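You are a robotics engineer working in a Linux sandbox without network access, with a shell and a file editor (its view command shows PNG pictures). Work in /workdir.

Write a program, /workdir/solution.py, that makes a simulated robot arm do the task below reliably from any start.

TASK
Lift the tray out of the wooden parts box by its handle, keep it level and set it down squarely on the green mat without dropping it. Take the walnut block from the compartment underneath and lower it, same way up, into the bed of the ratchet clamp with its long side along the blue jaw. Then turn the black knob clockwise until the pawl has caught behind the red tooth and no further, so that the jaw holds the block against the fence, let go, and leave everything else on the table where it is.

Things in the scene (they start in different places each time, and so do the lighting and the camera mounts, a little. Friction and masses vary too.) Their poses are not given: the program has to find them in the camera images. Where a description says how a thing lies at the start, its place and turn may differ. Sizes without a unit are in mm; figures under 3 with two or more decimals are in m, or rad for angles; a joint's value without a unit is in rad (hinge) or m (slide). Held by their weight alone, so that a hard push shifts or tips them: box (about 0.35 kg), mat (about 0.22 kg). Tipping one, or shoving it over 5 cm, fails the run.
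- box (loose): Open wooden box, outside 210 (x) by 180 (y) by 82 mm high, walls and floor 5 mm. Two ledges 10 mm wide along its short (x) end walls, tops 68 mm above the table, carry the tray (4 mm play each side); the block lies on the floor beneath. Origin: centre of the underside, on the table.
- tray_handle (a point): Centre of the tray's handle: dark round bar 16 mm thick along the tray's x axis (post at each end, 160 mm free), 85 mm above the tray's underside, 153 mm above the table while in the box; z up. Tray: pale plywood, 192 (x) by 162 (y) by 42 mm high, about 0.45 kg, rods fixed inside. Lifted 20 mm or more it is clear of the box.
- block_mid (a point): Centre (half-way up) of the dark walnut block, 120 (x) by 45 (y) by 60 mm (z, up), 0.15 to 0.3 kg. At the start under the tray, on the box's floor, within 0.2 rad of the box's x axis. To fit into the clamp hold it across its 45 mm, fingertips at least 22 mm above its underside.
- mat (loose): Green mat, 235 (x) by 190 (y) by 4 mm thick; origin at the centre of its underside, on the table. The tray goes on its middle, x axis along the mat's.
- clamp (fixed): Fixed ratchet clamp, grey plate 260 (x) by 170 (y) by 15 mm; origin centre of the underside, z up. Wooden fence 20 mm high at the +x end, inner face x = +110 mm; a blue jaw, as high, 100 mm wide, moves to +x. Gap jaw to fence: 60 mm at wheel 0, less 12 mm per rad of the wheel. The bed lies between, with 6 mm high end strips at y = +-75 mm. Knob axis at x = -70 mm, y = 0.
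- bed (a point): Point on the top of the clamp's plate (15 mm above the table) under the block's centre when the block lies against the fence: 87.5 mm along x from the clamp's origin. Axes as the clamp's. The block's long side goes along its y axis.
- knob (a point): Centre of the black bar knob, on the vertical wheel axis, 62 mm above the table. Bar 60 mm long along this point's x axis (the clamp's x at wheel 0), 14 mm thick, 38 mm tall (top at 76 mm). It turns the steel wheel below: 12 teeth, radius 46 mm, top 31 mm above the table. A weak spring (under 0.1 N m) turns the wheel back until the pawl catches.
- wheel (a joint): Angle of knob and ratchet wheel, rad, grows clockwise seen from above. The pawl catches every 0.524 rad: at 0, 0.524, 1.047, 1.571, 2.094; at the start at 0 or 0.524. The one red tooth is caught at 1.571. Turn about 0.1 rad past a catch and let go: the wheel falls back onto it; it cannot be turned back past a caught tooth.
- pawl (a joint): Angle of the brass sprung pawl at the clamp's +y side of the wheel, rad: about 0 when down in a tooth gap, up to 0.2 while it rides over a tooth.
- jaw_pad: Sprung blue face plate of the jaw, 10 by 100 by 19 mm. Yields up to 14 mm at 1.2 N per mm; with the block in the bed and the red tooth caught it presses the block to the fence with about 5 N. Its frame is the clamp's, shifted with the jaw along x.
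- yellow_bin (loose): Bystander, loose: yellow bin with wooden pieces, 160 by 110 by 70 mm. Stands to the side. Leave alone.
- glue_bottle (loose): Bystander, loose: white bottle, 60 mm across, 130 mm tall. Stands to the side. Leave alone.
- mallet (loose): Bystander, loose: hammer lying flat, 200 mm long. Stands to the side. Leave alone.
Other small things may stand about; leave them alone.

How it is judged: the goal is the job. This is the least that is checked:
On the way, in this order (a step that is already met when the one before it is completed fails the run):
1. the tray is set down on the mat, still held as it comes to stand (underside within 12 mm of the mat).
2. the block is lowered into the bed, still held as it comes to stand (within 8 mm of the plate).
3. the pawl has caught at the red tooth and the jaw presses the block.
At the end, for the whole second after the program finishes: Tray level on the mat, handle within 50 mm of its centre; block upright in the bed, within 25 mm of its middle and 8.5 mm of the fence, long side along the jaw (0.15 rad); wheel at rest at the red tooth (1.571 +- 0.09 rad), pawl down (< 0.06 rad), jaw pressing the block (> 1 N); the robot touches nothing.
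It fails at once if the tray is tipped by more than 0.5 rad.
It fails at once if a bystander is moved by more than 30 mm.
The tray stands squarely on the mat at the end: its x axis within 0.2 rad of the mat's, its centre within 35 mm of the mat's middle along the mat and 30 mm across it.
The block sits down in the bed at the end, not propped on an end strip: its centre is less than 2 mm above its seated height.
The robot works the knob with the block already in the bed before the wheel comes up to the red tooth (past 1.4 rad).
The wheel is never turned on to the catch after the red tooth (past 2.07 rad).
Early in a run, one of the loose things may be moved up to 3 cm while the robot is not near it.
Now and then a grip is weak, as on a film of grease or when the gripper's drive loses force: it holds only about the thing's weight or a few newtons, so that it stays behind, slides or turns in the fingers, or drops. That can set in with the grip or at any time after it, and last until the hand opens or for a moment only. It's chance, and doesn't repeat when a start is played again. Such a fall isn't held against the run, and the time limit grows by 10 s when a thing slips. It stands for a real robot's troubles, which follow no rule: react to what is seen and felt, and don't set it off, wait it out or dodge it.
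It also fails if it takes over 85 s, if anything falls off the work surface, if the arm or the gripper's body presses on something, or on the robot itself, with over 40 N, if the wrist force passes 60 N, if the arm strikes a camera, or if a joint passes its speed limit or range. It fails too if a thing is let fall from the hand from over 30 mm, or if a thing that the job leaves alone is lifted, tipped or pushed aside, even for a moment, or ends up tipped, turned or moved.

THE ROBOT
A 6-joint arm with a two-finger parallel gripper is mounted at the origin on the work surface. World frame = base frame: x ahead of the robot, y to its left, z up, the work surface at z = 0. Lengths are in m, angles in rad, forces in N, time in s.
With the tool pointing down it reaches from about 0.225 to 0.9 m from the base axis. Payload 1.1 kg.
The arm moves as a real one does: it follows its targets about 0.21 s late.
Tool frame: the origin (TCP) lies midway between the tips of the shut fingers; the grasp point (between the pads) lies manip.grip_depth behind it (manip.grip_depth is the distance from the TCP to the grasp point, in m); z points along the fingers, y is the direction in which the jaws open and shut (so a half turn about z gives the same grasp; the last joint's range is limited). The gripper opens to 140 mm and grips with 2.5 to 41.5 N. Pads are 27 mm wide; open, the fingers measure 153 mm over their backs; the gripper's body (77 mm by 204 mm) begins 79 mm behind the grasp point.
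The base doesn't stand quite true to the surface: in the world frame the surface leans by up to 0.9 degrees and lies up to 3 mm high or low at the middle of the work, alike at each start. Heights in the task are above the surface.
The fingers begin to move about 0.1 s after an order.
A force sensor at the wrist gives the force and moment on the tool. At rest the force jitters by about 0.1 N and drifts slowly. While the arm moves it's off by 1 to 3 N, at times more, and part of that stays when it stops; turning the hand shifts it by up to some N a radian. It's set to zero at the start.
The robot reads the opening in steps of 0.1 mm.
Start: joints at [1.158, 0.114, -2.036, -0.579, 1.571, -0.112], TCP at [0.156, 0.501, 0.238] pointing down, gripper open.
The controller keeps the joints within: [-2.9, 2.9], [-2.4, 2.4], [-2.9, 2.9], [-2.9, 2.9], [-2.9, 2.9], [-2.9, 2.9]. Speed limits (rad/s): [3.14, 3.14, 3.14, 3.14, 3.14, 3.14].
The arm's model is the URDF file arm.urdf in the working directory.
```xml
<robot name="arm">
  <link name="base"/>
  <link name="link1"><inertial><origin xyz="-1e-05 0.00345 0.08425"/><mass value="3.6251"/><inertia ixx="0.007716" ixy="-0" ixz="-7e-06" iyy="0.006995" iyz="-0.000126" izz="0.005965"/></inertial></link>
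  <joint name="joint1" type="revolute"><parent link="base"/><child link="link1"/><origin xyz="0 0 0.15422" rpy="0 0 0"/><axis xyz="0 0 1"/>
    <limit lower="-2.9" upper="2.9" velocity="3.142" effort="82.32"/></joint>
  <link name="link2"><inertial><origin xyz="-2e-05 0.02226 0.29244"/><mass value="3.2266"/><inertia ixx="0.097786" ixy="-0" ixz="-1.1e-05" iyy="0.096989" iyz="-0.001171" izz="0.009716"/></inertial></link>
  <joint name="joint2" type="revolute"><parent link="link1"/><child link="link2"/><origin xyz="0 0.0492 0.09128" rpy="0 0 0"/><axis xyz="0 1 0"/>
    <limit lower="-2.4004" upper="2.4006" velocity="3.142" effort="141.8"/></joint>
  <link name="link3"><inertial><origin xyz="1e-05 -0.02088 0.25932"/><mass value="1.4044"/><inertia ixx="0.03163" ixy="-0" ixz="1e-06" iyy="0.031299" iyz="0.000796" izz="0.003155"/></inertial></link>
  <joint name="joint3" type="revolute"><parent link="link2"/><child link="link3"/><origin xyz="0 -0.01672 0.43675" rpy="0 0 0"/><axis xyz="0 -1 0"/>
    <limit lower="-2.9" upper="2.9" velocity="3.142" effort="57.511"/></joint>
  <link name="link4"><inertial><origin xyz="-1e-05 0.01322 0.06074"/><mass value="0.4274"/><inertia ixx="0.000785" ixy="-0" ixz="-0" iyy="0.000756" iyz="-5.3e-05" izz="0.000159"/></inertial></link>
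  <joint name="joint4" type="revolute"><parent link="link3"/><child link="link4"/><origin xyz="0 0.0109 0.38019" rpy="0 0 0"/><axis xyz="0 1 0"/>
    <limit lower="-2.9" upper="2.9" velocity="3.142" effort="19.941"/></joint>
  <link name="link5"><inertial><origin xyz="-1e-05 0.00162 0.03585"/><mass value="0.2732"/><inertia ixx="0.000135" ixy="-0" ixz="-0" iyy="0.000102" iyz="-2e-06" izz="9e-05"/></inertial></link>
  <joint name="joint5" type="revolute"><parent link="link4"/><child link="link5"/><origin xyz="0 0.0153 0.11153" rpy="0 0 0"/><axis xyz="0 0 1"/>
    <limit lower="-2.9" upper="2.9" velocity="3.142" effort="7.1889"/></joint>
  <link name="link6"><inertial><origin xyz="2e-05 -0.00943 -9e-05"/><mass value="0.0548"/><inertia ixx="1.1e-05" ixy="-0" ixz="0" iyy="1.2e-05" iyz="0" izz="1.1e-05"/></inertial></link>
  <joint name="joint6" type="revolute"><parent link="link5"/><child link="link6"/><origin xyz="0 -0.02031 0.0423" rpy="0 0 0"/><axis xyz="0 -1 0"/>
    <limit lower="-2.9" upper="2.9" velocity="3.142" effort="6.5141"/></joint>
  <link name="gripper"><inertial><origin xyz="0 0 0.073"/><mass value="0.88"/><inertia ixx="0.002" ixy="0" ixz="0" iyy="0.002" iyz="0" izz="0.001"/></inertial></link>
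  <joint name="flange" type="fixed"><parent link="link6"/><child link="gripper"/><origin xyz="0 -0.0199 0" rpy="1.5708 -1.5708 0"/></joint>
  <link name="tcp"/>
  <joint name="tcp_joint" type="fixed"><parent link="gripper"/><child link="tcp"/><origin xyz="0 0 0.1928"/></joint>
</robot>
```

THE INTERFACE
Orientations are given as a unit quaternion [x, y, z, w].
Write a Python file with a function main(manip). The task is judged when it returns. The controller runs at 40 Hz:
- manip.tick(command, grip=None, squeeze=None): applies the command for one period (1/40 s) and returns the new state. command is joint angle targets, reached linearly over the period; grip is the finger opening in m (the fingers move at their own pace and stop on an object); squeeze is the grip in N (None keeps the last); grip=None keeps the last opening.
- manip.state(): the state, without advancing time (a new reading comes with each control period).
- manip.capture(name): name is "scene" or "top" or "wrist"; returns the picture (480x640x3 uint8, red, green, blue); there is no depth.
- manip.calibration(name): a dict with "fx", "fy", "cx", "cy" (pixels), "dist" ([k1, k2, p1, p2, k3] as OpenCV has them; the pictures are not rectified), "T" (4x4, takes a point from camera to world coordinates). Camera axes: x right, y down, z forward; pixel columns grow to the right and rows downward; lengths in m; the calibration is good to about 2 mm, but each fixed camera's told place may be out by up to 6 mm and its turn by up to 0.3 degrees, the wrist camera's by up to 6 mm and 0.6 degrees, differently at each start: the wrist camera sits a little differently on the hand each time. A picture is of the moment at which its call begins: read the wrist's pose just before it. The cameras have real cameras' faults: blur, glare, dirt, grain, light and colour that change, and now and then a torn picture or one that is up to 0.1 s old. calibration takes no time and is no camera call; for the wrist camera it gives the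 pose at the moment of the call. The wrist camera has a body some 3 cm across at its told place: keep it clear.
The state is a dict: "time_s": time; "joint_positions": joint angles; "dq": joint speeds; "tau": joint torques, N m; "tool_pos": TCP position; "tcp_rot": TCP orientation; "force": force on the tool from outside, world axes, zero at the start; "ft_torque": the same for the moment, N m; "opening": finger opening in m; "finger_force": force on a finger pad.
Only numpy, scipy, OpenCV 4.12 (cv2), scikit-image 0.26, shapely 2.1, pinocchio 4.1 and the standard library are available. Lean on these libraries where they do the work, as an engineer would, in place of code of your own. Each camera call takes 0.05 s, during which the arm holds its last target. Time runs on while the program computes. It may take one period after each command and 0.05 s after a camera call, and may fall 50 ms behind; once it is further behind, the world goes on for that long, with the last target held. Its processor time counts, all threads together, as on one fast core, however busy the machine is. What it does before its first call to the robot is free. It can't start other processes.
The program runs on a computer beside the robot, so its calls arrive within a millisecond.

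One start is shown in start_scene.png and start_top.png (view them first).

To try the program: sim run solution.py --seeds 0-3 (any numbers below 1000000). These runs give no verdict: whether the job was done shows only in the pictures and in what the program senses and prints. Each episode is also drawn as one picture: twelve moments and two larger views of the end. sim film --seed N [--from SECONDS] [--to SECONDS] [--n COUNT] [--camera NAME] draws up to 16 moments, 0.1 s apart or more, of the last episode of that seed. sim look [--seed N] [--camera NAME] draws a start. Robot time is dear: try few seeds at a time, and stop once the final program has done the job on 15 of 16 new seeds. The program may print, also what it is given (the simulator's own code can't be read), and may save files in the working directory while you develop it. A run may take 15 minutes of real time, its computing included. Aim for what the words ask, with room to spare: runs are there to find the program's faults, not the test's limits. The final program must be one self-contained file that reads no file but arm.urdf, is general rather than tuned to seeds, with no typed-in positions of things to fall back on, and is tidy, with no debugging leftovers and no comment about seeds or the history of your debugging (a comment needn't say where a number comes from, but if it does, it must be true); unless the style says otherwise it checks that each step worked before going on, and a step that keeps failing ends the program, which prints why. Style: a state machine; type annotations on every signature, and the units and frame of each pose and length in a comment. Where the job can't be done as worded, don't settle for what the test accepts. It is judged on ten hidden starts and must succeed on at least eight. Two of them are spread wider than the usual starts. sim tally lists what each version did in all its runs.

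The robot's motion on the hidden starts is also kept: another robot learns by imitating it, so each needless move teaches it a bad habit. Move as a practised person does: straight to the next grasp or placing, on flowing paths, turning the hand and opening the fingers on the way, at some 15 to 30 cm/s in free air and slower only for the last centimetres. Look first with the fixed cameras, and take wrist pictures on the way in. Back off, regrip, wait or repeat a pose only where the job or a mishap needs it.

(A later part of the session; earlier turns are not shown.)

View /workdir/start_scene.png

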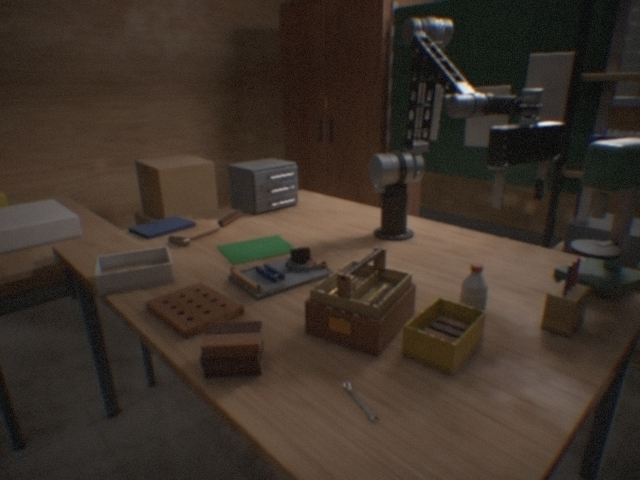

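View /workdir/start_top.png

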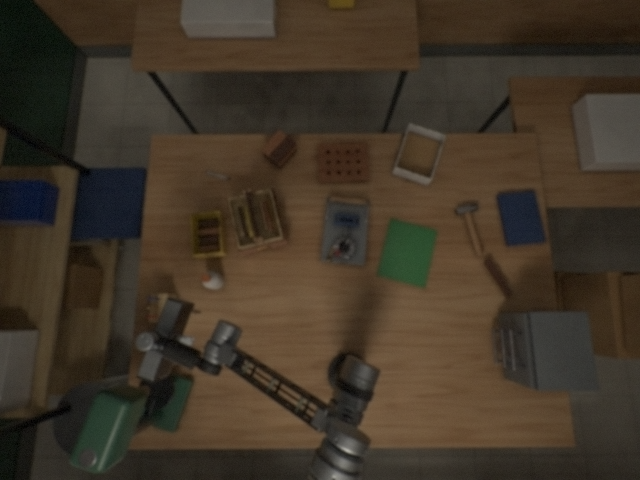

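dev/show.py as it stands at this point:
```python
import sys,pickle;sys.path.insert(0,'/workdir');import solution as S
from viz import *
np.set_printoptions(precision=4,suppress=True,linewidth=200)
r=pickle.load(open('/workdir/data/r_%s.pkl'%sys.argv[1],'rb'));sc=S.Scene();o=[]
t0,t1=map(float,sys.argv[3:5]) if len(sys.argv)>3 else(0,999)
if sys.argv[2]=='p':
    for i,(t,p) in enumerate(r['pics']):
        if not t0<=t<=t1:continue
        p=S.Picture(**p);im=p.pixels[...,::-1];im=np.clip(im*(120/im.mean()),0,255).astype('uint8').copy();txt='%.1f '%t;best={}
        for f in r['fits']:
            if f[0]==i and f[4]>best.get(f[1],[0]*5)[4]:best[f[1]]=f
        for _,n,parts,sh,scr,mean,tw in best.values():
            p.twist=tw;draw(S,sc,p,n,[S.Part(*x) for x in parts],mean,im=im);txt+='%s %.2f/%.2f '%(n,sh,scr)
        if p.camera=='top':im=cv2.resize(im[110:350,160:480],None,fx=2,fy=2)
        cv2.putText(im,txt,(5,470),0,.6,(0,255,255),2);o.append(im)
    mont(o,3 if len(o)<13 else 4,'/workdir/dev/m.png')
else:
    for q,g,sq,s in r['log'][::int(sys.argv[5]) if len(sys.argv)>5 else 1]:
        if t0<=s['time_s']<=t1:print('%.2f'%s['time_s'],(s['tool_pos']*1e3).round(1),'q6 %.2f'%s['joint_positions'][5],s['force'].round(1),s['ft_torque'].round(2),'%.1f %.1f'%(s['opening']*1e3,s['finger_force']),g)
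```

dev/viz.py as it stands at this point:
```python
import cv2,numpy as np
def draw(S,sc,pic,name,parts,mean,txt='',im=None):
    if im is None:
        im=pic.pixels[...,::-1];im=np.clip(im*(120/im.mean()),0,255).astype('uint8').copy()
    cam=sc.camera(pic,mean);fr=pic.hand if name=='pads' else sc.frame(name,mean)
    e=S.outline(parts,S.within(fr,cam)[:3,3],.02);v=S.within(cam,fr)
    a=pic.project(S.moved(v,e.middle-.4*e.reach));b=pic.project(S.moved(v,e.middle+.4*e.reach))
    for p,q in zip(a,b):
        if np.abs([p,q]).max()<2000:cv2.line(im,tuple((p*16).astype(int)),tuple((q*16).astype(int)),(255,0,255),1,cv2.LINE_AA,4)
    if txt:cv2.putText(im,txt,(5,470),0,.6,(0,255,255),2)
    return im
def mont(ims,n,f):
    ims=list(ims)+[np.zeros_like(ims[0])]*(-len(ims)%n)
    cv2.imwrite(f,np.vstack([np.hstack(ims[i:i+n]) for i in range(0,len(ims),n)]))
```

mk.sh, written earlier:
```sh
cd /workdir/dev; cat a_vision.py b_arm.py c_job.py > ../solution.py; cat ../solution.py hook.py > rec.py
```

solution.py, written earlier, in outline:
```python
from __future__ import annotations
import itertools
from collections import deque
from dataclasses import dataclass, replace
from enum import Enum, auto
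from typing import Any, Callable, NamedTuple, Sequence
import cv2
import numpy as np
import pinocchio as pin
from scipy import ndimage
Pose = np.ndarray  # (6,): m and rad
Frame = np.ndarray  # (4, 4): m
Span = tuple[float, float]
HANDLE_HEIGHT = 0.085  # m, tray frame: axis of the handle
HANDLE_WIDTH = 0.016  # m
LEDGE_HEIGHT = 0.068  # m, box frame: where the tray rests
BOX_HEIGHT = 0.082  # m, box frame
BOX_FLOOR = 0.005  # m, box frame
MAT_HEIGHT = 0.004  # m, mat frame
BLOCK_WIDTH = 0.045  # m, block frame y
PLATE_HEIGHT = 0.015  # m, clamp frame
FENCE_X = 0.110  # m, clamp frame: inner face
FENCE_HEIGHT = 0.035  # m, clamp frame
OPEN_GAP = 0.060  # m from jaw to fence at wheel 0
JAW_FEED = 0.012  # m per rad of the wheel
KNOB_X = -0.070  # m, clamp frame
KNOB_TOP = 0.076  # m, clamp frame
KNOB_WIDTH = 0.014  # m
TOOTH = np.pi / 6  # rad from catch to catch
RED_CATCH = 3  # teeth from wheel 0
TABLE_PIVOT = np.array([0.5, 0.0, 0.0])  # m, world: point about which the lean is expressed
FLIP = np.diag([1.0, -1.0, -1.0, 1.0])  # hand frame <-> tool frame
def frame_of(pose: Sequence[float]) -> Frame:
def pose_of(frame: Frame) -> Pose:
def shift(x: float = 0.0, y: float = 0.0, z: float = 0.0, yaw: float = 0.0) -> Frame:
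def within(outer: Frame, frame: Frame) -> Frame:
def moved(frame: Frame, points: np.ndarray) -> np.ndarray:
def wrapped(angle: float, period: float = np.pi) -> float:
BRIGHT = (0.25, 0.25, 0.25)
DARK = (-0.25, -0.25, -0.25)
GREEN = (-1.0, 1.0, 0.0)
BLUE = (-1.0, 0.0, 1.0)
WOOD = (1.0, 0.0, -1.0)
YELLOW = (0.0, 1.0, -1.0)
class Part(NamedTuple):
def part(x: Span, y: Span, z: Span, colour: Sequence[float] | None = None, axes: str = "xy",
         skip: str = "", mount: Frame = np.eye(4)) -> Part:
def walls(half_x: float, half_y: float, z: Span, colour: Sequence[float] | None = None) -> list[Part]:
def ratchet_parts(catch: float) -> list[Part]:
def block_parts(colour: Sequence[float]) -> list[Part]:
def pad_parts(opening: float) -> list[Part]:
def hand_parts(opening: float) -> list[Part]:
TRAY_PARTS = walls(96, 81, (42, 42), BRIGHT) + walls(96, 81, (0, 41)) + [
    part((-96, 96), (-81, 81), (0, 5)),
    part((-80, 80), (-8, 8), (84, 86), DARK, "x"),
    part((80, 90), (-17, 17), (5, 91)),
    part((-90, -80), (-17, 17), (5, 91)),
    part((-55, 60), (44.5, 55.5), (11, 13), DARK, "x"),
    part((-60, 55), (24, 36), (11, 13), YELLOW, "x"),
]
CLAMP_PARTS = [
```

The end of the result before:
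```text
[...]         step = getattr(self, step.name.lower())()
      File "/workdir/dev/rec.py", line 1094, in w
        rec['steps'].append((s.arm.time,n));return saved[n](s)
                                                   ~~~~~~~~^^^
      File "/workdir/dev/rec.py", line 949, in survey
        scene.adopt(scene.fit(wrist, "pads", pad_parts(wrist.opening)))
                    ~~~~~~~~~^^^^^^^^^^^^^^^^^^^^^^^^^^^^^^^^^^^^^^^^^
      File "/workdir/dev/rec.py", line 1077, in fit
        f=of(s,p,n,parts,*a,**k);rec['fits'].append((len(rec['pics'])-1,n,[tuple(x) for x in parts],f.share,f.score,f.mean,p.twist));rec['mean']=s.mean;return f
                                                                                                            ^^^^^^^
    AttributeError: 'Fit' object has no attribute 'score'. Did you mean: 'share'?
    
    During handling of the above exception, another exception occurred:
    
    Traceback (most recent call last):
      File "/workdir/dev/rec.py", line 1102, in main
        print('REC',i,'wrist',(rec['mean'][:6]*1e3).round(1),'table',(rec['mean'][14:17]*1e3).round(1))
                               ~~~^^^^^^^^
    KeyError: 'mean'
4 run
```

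```bash
cd /workdir/dev; sed -i 's/f.score/f.support/' hook.py; sh mk.sh; cd ..; sim run dev/rec.py --seeds 1-4 | tail -70
```

```text
seed 1: ran (21.64 s, 0.44 s of it while the program computed)
  peaks (forces smoothed over 0.04 s; joint_speed as a share of its limit): {'wrist_N': 16.16, 'joint_speed': 0.58}
  printed:
      seat tray [ 0.8 -0.3  1.5] [0, 1] held  1.00[  0   1 -14  -2] 0.96[  0   1 -15  -5] 0.96[ 0  0  7 -7]
      placed tray [ 2. -1.  5.  6. -6. -2.]
      seat block [ 0.4 -0.8  0.5] [0] held  1.00[ -3  -1 -16  43]* 1.00[ 0  1  1 11] 1.00[ 0  1 -3  7]
      placed block [ -1.   1.   3.  44. -11.   2.]
    Done after 20.1 s.
    REC 18710744 wrist [ 4.3 -2.9  2.1  0.7  3.4  1.1] table [  1.7  -8.8 -13.7]
       2t0.91/32 3t0.97/55 4t0.69/36 5m0.82/20 6t1.00/37 6m0.00/0 7t0.96/36 7m1.00/10 8t0.96/34 8m0.00/0 9t1.00/40 9m0.00/0 10b0.00/0 11b0.79/17 12b0.76/19 13b1.00/16 13c0.00/0 13c0.00/0 14b1.00/17 14c0.00/0 14c0.00/0 15b1.00/18 15c0.77/29 15c0.61/24 16b0.68/15 17c0.88/33 18c0.90/33 19c0.81/31 20c0.57/20 20c0.55/19 20c0.52/16 20c0.77/25 20c0.63/19
seed 2: ran (21.55 s, 0.5 s of it while the program computed)
  peaks (forces smoothed over 0.04 s; joint_speed as a share of its limit): {'wrist_N': 15.06, 'joint_speed': 0.5}
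  printed:
      seat tray [1.2 0.4 4.8] [0, 1] held  0.88[ 0  0 -5  2] 0.92[ 0  0 -6 -7] 0.88[  3   0 -18 -38]* 0.96[  1   1  -1 -14]
      placed tray [  3.   0.   6.   1. -17.  -1.]
      seat block [-0.3 -0.7  5.3] [1] held  1.00[-2 -2 -3 42]* 1.00[0 0 2 2] 0.96[  0   1 -10   6] 0.92[ 0 -1 -9  3]
      placed block [ -3.   4.   6.  87. -14.   4.]
    Done after 20.1 s.
    REC 18713857 wrist [-0.5 -4.8 -0.3 -4.1  2.4 -2. ] table [ 2.2 -6.5 -2.7]
       2t0.00/0 3t0.88/44 4t0.84/42 5m1.00/26 6t0.88/33 6m0.91/7 7t0.92/32 7m0.00/0 8t0.88/30 8m0.00/0 9t0.96/35 10t0.86/34 10m0.00/0 11b0.00/0 12b0.52/7 13b0.67/17 14b1.00/16 14c0.62/9 14c0.80/12 15b1.00/18 15c0.73/22 16b0.96/16 16c0.69/22 17b0.92/15 18b0.97/24 19c0.88/24 20c0.85/33 21c0.61/17 21c0.63/18 21c0.73/24 21c0.55/16
seed 3: ran (22.74 s, 0.77 s of it while the program computed)
  peaks (forces smoothed over 0.04 s; joint_speed as a share of its limit): {'wrist_N': 17.4, 'joint_speed': 0.56}
  printed:
      seat tray [0.9 0.3 1.3] [0, 1] held  0.75[  0   2   8 -11] 0.81[ 0  2  7 -8] 0.83[ 0  1  4 -9]
      placed tray [  2.   0.   7.   8. -12.   3.]
      seat block [ 0.1 -0.9  1.5] [1] held  1.00[-1  1 -1 32] 1.00[ -1   0 -12  27] 1.00[ -1   1 -15  26]
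      placed block [  2.  -6.   3. -67.  -5.  -1.]
    20.8 s, CHECK_CLAMP: the wrist camera cannot make out the wheel
    21.0 s, CHECK_CLAMP: the wrist camera cannot make out the wheel
    Done after 21.2 s.
    REC 18710128 wrist [ 1.3 -0.8  4.3 -0.5 -1.2  1.3] table [ 1.8 -8.6 -4.3]
       2t0.82/26 3t0.73/37 4t0.88/45 5m1.00/26 6t0.75/27 6m0.00/0 7t0.81/30 7m1.00/15 8t0.83/27 8m0.00/0 9t0.85/32 9m0.00/0 10b0.88/10 11b0.61/7 12b0.61/17 13b1.00/19 13c0.52/9 13c0.80/14 14b1.00/19 14c0.74/23 15b1.00/19 15c0.77/19 16b1.00/20 17c0.79/30 18c0.79/21 19c0.70/26 19c0.65/28 19c0.81/33 19c0.71/28 20c0.81/34 20c0.74/30 21c0.83/35 21c0.72/29
seed 4: ran (20.6 s, 0.53 s of it while the program computed)
  peaks (forces smoothed over 0.04 s; joint_speed as a share of its limit): {'wrist_N': 12.4, 'joint_speed': 0.5}
  printed:
      seat tray [ 1.5 -0.5  2.2] [0, 1] held  0.85[-1  1 -7 -3] 0.91[ 0  1 -6 -8] 0.91[ -1   1 -13  -9]
      placed tray [ 2. -1.  9. 74. -8. 11.]
      seat block [-0.2 -0.9  3.9] [1] held  0.96[  1   0 -31 -16] 1.00[  1   0 -30 -14] 0.92[  1   0 -22 -13]
      placed block [-3.  3.  5. 73. 19. -0.]
    Done after 19.1 s.
    REC 18709082 wrist [-0.1  1.3 -2.2 -2.4  5.3  2.4] table [ 1.6 -7.7 -6. ]
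       2t0.78/22 3t0.94/46 4t0.90/44 5m1.00/26 6t0.85/30 6m1.00/10 7t0.91/31 7m1.00/10 8t0.91/29 8m0.00/0 9t0.85/30 9m0.00/0 10b0.00/0 11b0.85/16 12b0.87/21 13b0.96/18 13c0.74/12 13c0.78/13 14b1.00/18 14c0.55/18 14c0.69/23 15b0.92/16 15c0.78/28 16b0.88/22 17c0.90/25 18c0.82/34 19c0.65/18 19c0.65/19 19c0.77/25 19c0.69/20
seed 1 drawn, picture: /workdir/pics/film_31_1.png
seed 2 drawn, picture: /workdir/pics/film_31_2.png
seed 3 drawn, picture: /workdir/pics/film_31_3.png
seed 4 drawn, picture: /workdir/pics/film_31_4.png
4 run
```

```bash
cd /workdir/dev; python show.py 18713857 p 6 30; python show.py 18713857 l 0 30 | awk '$NF==0.0 || 1' | awk '{print}' > /tmp/l; python - <<'E'
import pickle
r=pickle.load(open('/workdir/data/r_18713857.pkl','rb'));print(r['steps'])
E
grep -n . /tmp/l | awk -F: '{print $2}' | awk '($1>6.0&&$1<7.5)||($1>13.0&&$1<14.5)' | awk 'NR%2==0'
```

View /workdir/dev/m.png

```text
[(0.0, 'survey'), (0.05, 'take_tray'), (2.8, 'place_tray'), (6.775, 'take_block'), (10.125, 'place_block'), (15.3, 'take_knob'), (17.5, 'turn_knob'), (19.05, 'check_clamp')]
6.05 [656.7 -30.1  75.4] q6 0.38 [-2.8 -0.3 -3.5] [-0.07 -0.09 -0.03] 14.7 25.8 0.0
6.10 [656.5 -30.   73.3] q6 0.38 [-3.   0.  -3.4] [ 0.    0.07 -0.01] 14.7 25.8 0.0
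6.15 [656.5 -30.   71.5] q6 0.38 [-3.3  0.2 -1.2] [ 0.    0.17 -0.01] 14.7 25.7 0.0
6.20 [657.2 -30.4  70.8] q6 0.38 [-6.9 -0.6  7.2] [-0.04  0.99  0.01] 14.4 39.9 0.0
6.30 [658.6 -30.5  70.7] q6 0.38 [-8.1 -0.3 13.2] [0.17 1.4  0.03] 14.4 39.9 0.07
6.35 [658.7 -30.5  70.7] q6 0.38 [-7.4 -0.1 11.6] [0.14 1.16 0.02] 14.4 39.9 0.07
6.40 [658.2 -30.4  70.2] q6 0.38 [-2.4 -0.9 -0.7] [-0.04 -0.02 -0.02] 19.2 0.0 0.07
6.45 [657.6 -30.4  69.9] q6 0.38 [-2.2 -0.8 -0.1] [-0.05 -0.02 -0.03] 27.9 0.0 0.07
6.50 [657.2 -30.3  69.8] q6 0.38 [-2.4 -1.1 -0.5] [-0.04 -0.03 -0.02] 38.0 0.0 0.07
6.55 [656.9 -30.2  70. ] q6 0.38 [-1.8 -0.8 -0.2] [-0.05 -0.05 -0.02] 48.7 0.0 0.07
6.60 [656.6 -30.2  70.4] q6 0.38 [-2.4 -1.2 -0.4] [-0.04 -0.05 -0.01] 59.5 0.0 0.07
6.65 [656.1 -30.1  71.3] q6 0.38 [-2.1 -0.9 -1.1] [-0.04 -0.05 -0.02] 66.4 0.0 0.07
6.70 [655.3 -30.   73.4] q6 0.38 [-1.4 -0.2 -1.7] [-0.03 -0.04 -0.01] 68.7 0.0 0.07
6.75 [654.9 -29.9  77.6] q6 0.38 [-0.9 -0.  -1.1] [-0.04 -0.04 -0.01] 69.6 0.0 0.07
6.85 [655.5 -30.   93. ] q6 0.38 [-1.2 -0.5  0.4] [-0.03 -0.04 -0.03] 70.0 0.0 0.07
6.90 [656.3 -30.2 102.1] q6 0.38 [-2.2 -0.9  0.7] [-0.03 -0.07 -0.02] 70.0 0.0 0.07
6.95 [656.4 -30.2 110.5] q6 0.38 [-1.4 -0.5  0.4] [-0.04 -0.05 -0.02] 70.0 0.0 0.07
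7.00 [656.2 -29.9 118.5] q6 0.38 [-0.7 -1.4  0.4] [-0.08 -0.05 -0.03] 70.0 0.0 0.07
7.05 [655.6 -28.3 125.1] q6 0.38 [-2.1 -0.7  0.2] [-0.1  -0.03 -0.02] 70.0 0.0 0.07
7.10 [654.4 -24.8 130.1] q6 0.38 [-1.2 -1.2  1.4] [-0.11 -0.07 -0.02] 70.0 0.0 0.07
7.15 [651.5 -19.  132.7] q6 0.38 [ 0.3 -1.8  1.6] [-0.09 -0.09 -0.03] 70.0 0.0 0.07
7.20 [646.6 -10.9 133.4] q6 0.39 [-1.2 -1.7  0.1] [-0.09 -0.07 -0.03] 70.0 0.0 0.07
7.25 [641.1  -1.  133.5] q6 0.39 [-2.2 -1.8  1. ] [-0.08 -0.06 -0.02] 70.0 0.0 0.07
7.30 [635.2  10.  133.6] q6 0.39 [-1.  -1.1  1.1] [-0.05 -0.05 -0.02] 70.0 0.0 0.07
7.35 [629.2  21.6 133.7] q6 0.40 [-3.4 -0.4 -0.3] [-0.05 -0.04 -0.02] 70.0 0.0 0.07
7.40 [623.2  33.5 133.9] q6 0.40 [-2.3 -0.8 -0.4] [-0.04 -0.04 -0.03] 70.0 0.0 0.07
7.45 [617.   45.7 134.1] q6 0.41 [-1.4 -1.7  0.1] [-0.04 -0.05 -0.02] 70.0 0.0 0.07
13.03 [ 553.9 -153.6  153.6] q6 1.03 [-3.2  0.8 -1.5] [-0.04 -0.04 -0.01] 44.8 40.0 0.0
13.07 [ 556.3 -167.3  153.5] q6 1.05 [-2.   0.2 -2.4] [-0.03 -0.03 -0.  ] 44.8 40.0 0.0
13.18 [ 560.9 -194.3  153.5] q6 1.08 [-2.1 -0.4 -3.1] [-0.08 -0.05 -0.  ] 44.8 40.0 0.0
13.22 [ 563.  -206.2  153.4] q6 1.09 [-2.2  0.6 -3.3] [ 0.   -0.03 -0.01] 44.8 40.0 0.0
13.28 [ 564.9 -217.9  153.4] q6 1.11 [-1.9  3.  -2.6] [ 0.   -0.02 -0.01] 44.8 40.0 0.0
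13.32 [ 566.8 -229.6  153.4] q6 1.12 [-1.7  1.6 -3.3] [-0.06 -0.04 -0.  ] 44.8 40.0 0.0
13.38 [ 568.5 -239.9  153.4] q6 1.14 [-1.2 -0.5 -3.7] [-0.11 -0.05 -0.  ] 44.8 40.0 0.0
13.43 [ 569.9 -248.   153.2] q6 1.15 [-2.4 -0.5 -2.5] [-0.1  -0.06 -0.01] 44.8 40.0 0.0
13.47 [ 570.8 -253.7  152.7] q6 1.16 [-1.5 -0.2 -2.1] [-0.1  -0.07 -0.01] 44.8 40.0 0.0
13.57 [ 571.9 -259.6  148.7] q6 1.17 [-2.4  0.1 -2.7] [-0.03 -0.07 -0.01] 44.8 40.0 0.0
13.62 [ 572.5 -261.   145.4] q6 1.17 [-2.7 -0.  -1.6] [ 0.03  0.02 -0.01] 44.8 40.0 0.0
13.68 [ 573.7 -262.6  141.2] q6 1.17 [-1.8  0.4 -1.6] [ 0.02 -0.05 -0.01] 44.8 40.0 0.0
13.72 [ 574.5 -264.   134.5] q6 1.17 [-2.8  0.4 -2.3] [ 0.01 -0.07 -0.01] 44.8 40.0 0.0
13.78 [ 574.6 -265.1  125.9] q6 1.17 [-1.9  0.8 -1.7] [ 0.02 -0.03  0.  ] 44.8 40.0 0.0
13.82 [ 574.4 -265.9  116.6] q6 1.17 [-2.4 -0.7 -3.1] [ 0.02 -0.04  0.01] 44.8 40.0 0.0
13.88 [ 574.1 -266.5  107.5] q6 1.17 [-2.7  0.7 -3.9] [ 0.02 -0.03 -0.  ] 44.8 40.0 0.0
13.93 [ 573.8 -267.    99.2] q6 1.17 [-2.3  1.5 -2.3] [ 0.03 -0.02 -0.  ] 44.8 40.0 0.0
13.97 [ 573.5 -267.3   92.2] q6 1.17 [-2.4  1.1 -2.7] [ 0.03 -0.03 -0.  ] 44.8 40.0 0.0
14.03 [ 573.3 -267.6   86.8] q6 1.17 [-2.9  0.4 -3.3] [ 0.03 -0.03  0.01] 44.8 40.0 0.0
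14.07 [ 573.2 -267.9   83. ] q6 1.17 [-1.9  0.6 -2.8] [ 0.03 -0.02  0.  ] 44.8 40.0 0.0
14.12 [ 573.4 -268.2   80.7] q6 1.17 [-2.   0.9 -3.1] [ 0.02 -0.02 -0.01] 44.8 40.0 0.0
14.18 [ 573.7 -268.6   79.1] q6 1.17 [-1.9  0.8 -2.4] [ 0.03 -0.02 -0.01] 44.8 40.0 0.0
14.22 [ 573.9 -268.9   77.6] q6 1.17 [-2.7  0.8 -2.6] [ 0.02 -0.03  0.  ] 44.8 40.0 0.0
14.28 [ 574.1 -269.1   76. ] q6 1.17 [-2.7  0.8 -2.8] [ 0.02 -0.04 -0.  ] 44.8 40.0 0.0
14.32 [ 574.1 -269.1   74. ] q6 1.17 [-1.8  1.3 -2.9] [ 0.02 -0.03 -0.01] 44.8 40.0 0.0
14.38 [ 574.  -269.2   71.7] q6 1.17 [-1.7  0.2 -2.8] [ 0.02 -0.02 -0.01] 44.8 40.0 0.0
14.43 [ 573.8 -269.1   69.2] q6 1.17 [-1.9  0.4 -2.6] [ 0.04 -0.03 -0.  ] 44.8 40.0 0.0
14.47 [ 573.7 -269.1   66.8] q6 1.17 [-2.5  0.5 -2.5] [ 0.03 -0.02 -0.01] 44.8 40.0 0.0
```

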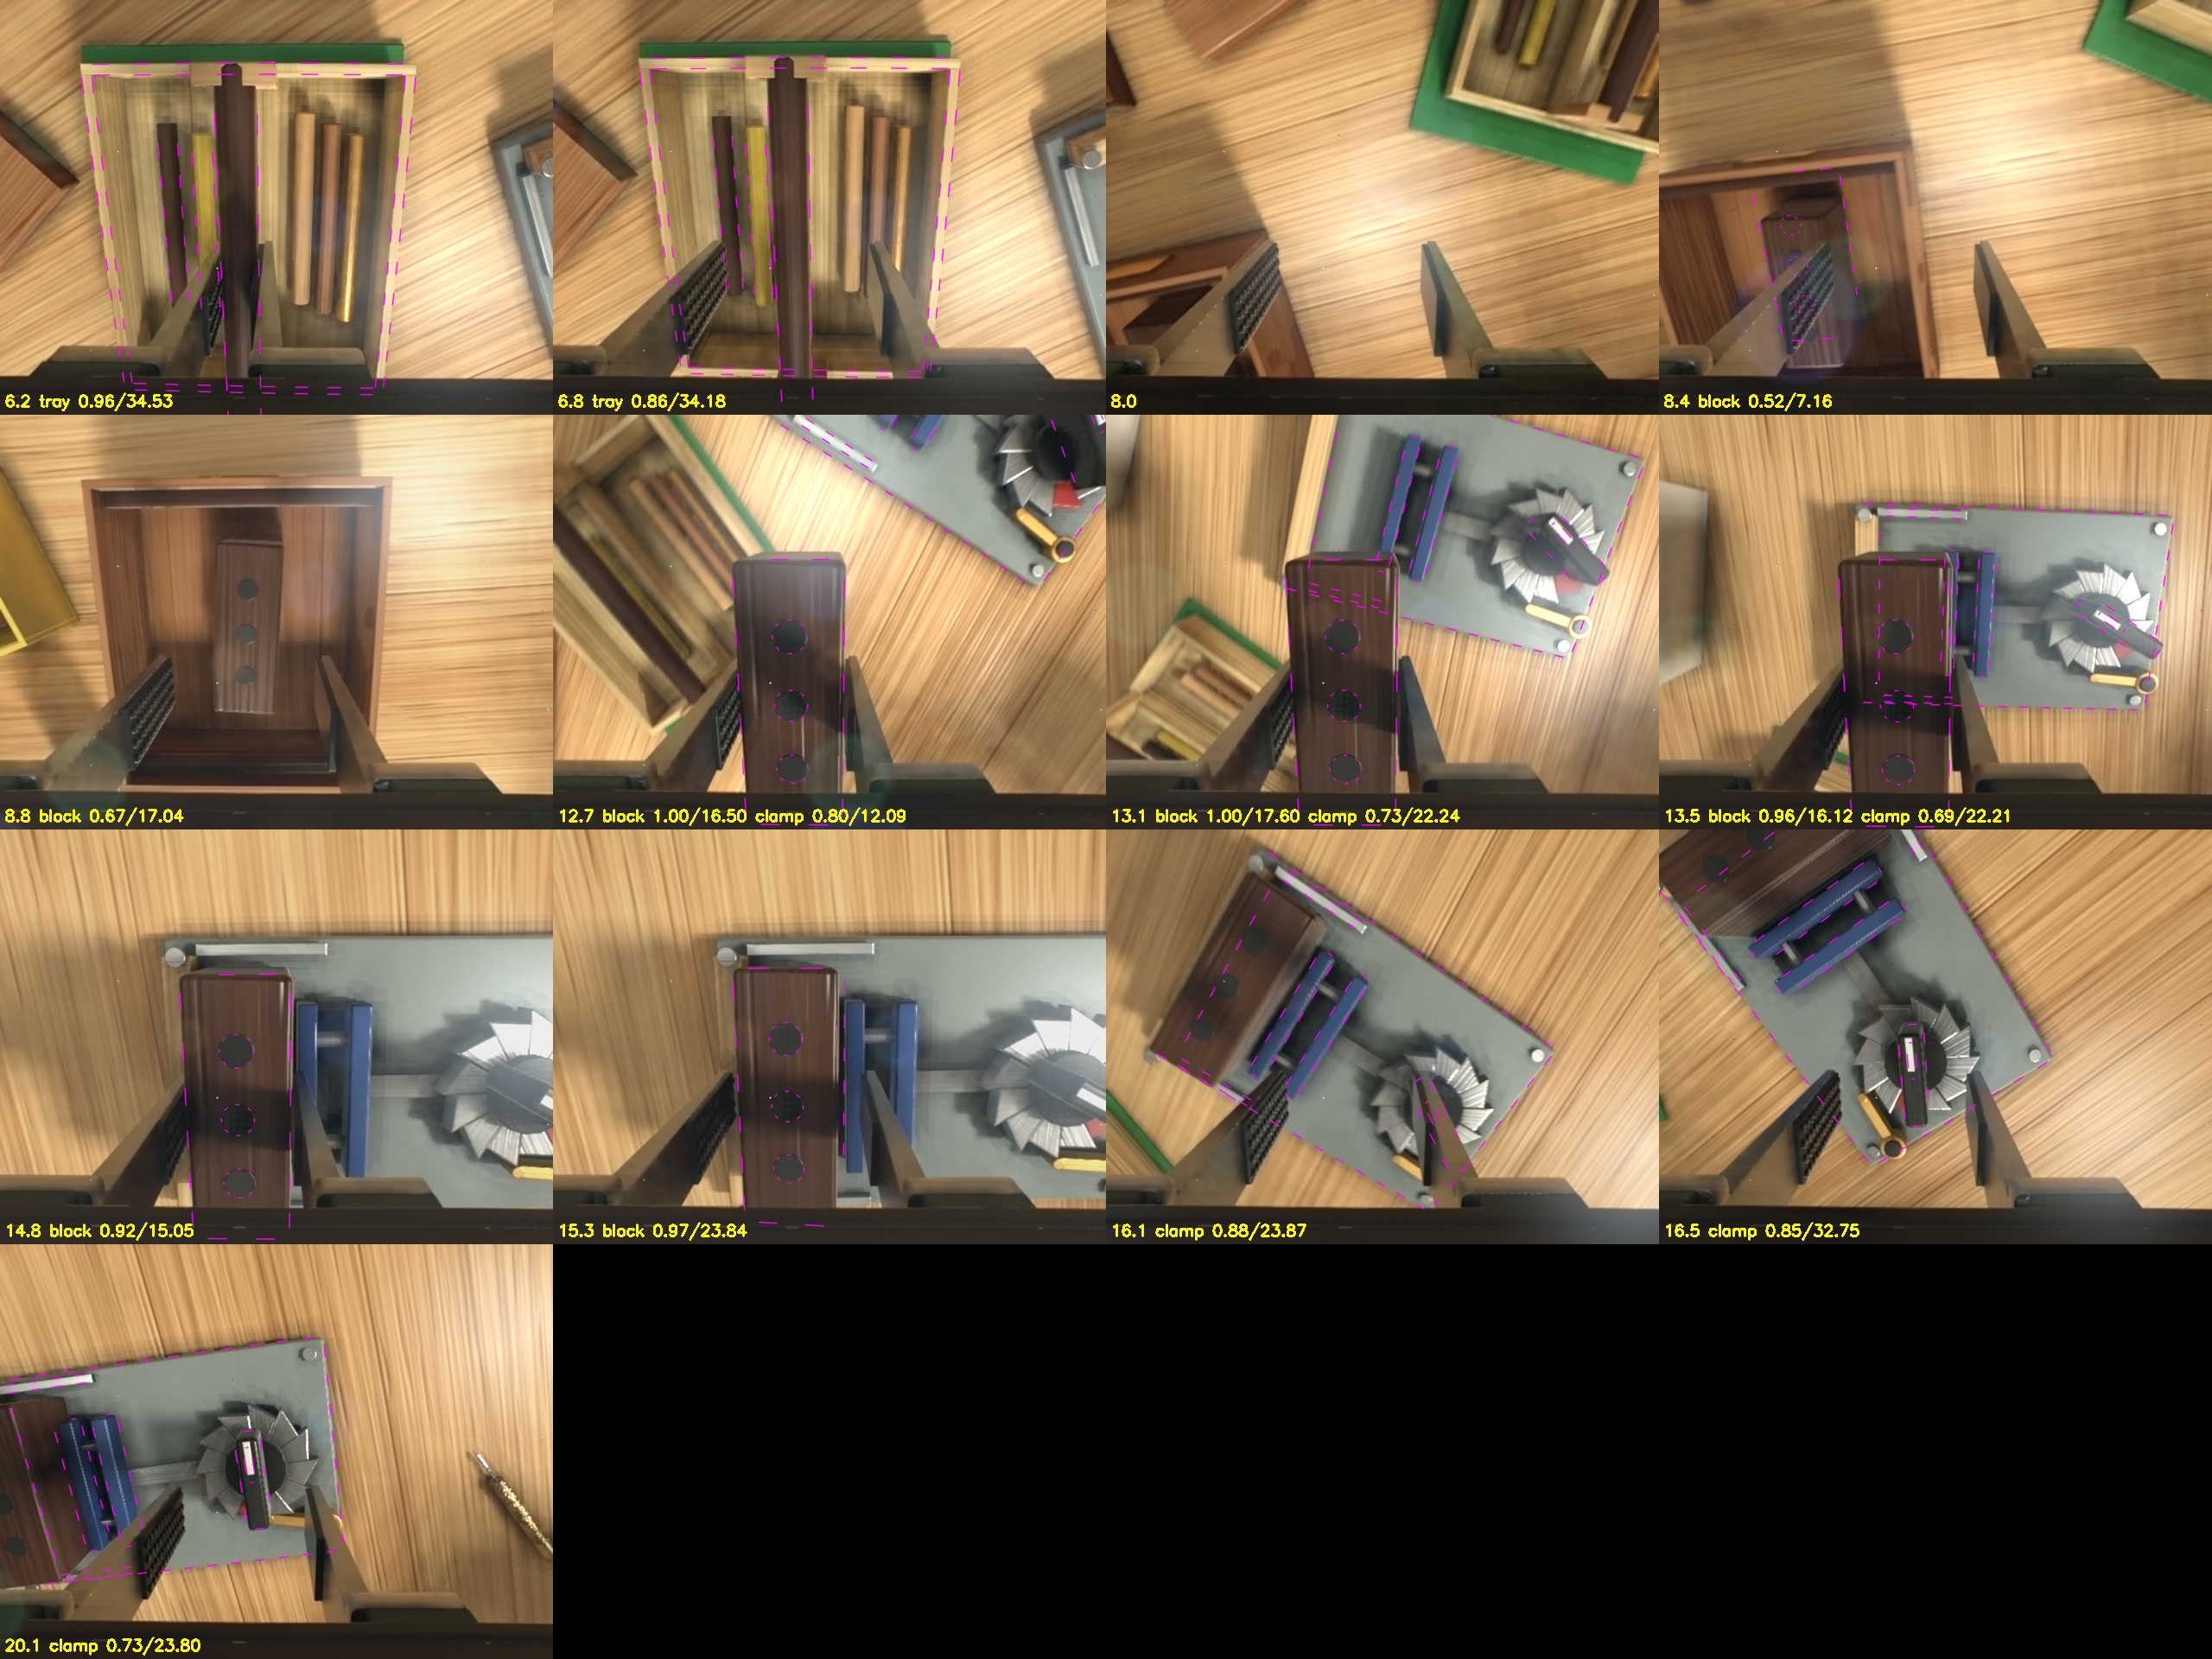

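```bash
cd /workdir/dev; cat > t5.py <<'E'
import sys,pickle,glob;sys.path.insert(0,'/workdir');import solution as S
from viz import *
np.set_printoptions(precision=2,suppress=True,linewidth=200)
cols=[(-1,0,1),(-.25,-.25,-.25),(-1,0,.6),(-1.3,0,.6),(-2,1,.6),(-2,0,1.5)];R=[]
for f in sorted(glob.glob('../data/r_*')):
    r=pickle.load(open(f,'rb'));t1=[t for t,n in r['steps'] if n=='place_block']
    if not t1:continue
    fs=[x for x in r['fits'] if x[1]=='block' and r['pics'][x[0]][0]<t1[0] and r['pics'][x[0]][1]['camera']=='wrist']
    g=[l[3] for l in r['log'] if l[3]['time_s']<=t1[0]][-1]
    for x in fs[-2:]:
        p=S.Picture(**r['pics'][x[0]][1]);row=[]
        for c in cols:
            sc=S.Scene();sc.mean=x[5].copy();sc.covariance*=.05;sc.parts['box']=S.BOX_PARTS
            sc.assume('block',sc.pose('box')+S.UP*.005,[.022,.022,0,0,0,.12]);ft=sc.fit(p,'block',S.block_parts(c))
            row.append('%.2f/%2.0f(%3.0f)'%(ft.share,ft.support,1e3*np.linalg.norm(sc.frame('block',ft.mean)[:2,3]-g['tool_pos'][:2])))
        print(f[-12:-4],*row,S.pose_of(S.within(sc.frame('box'),sc.frame('block',ft.mean)))[[0,1,5]]*1e3)
    s='';last=-9
    for q,gr,sq,st in r['log']:
        if abs(st['finger_force']-last)>4:last=st['finger_force'];s+=' %.2f:%.0f'%(st['time_s'],last)
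    print('   ',s[:400])
E
python t5.py
```

```text
17732983 0.91/18(  6) 0.85/18(  6) 0.85/18(  6) 0.85/19(  6) 0.88/20(  6) 0.85/19(  6) [16.05 -1.65  4.63]
17732983 0.80/21(  5) 0.61/17( 25) 0.67/18( 25) 0.59/17( 25) 0.80/23(  5) 0.80/24(  5) [16.45 -2.61  3.26]
     0.78:0 3.66:5 3.68:40 6.81:0 9.76:30 13.26:0 16.03:25 18.23:2
18709082 0.82/16(  2) 0.82/17(  2) 0.82/17(  2) 0.82/18(  2) 0.82/18(  2) 0.82/18(  2) [15.19 -5.25 73.79]
18709082 0.59/14( 29) 0.31/ 7( 51) 0.74/21(  1) 0.74/22(  1) 0.78/21(  1) 0.80/23(  1) [16.62 -7.24 76.59]
     0.65:0 2.90:5 2.92:40 6.12:0 9.00:40 13.95:0 16.48:25 18.23:2
18710128 0.68/ 8(  3) 0.35/ 5( 10) 0.35/ 4( 11) 0.43/ 6( 11) 0.63/ 8(  2) 0.68/ 9(  3) [11.03 -0.49 14.08]
18710128 0.36/ 4( 48) 0.72/21(  1) 0.29/ 6( 44) 0.26/ 4( 47) 0.31/ 6( 44) 0.19/ 3( 46) [  9.93 -44.16 -77.26]
     0.89:0 4.17:40 8.22:0 11.92:40 15.64:0 18.17:25 19.92:3
18710744 0.74/16(  1) 0.44/10(  1) 0.64/14(  1) 0.61/14(  1) 0.70/16(  2) 0.70/16(  2) [-4.6  -4.16 84.16]
18710744 0.80/20(  0) 0.67/20(  1) 0.72/20(  1) 0.70/21(  1) 0.63/19(  1) 0.63/19(  1) [-5.17 -4.88 89.92]
     0.57:0 3.92:5 3.94:40 7.09:0 9.89:40 14.19:0 17.09:25 19.29:1
18713857 0.52/ 7( 17) 0.37/ 9( 33) 0.48/ 8( 18) 0.52/ 9( 18) 0.65/10( 18) 0.52/ 9( 18) [ 20.22  11.61 -14.45]
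18713857 0.65/17(  1) 0.67/18(  1) 0.70/19(  1) 0.76/20(  1) 0.67/18(  1) 0.70/19(  1) [  6.69  -0.8  -51.52]
     0.62:0 2.70:8 2.73:40 2.88:32 2.90:28 6.20:40 6.38:0 10.05:40 14.93:0 17.43:25 19.18:2
```

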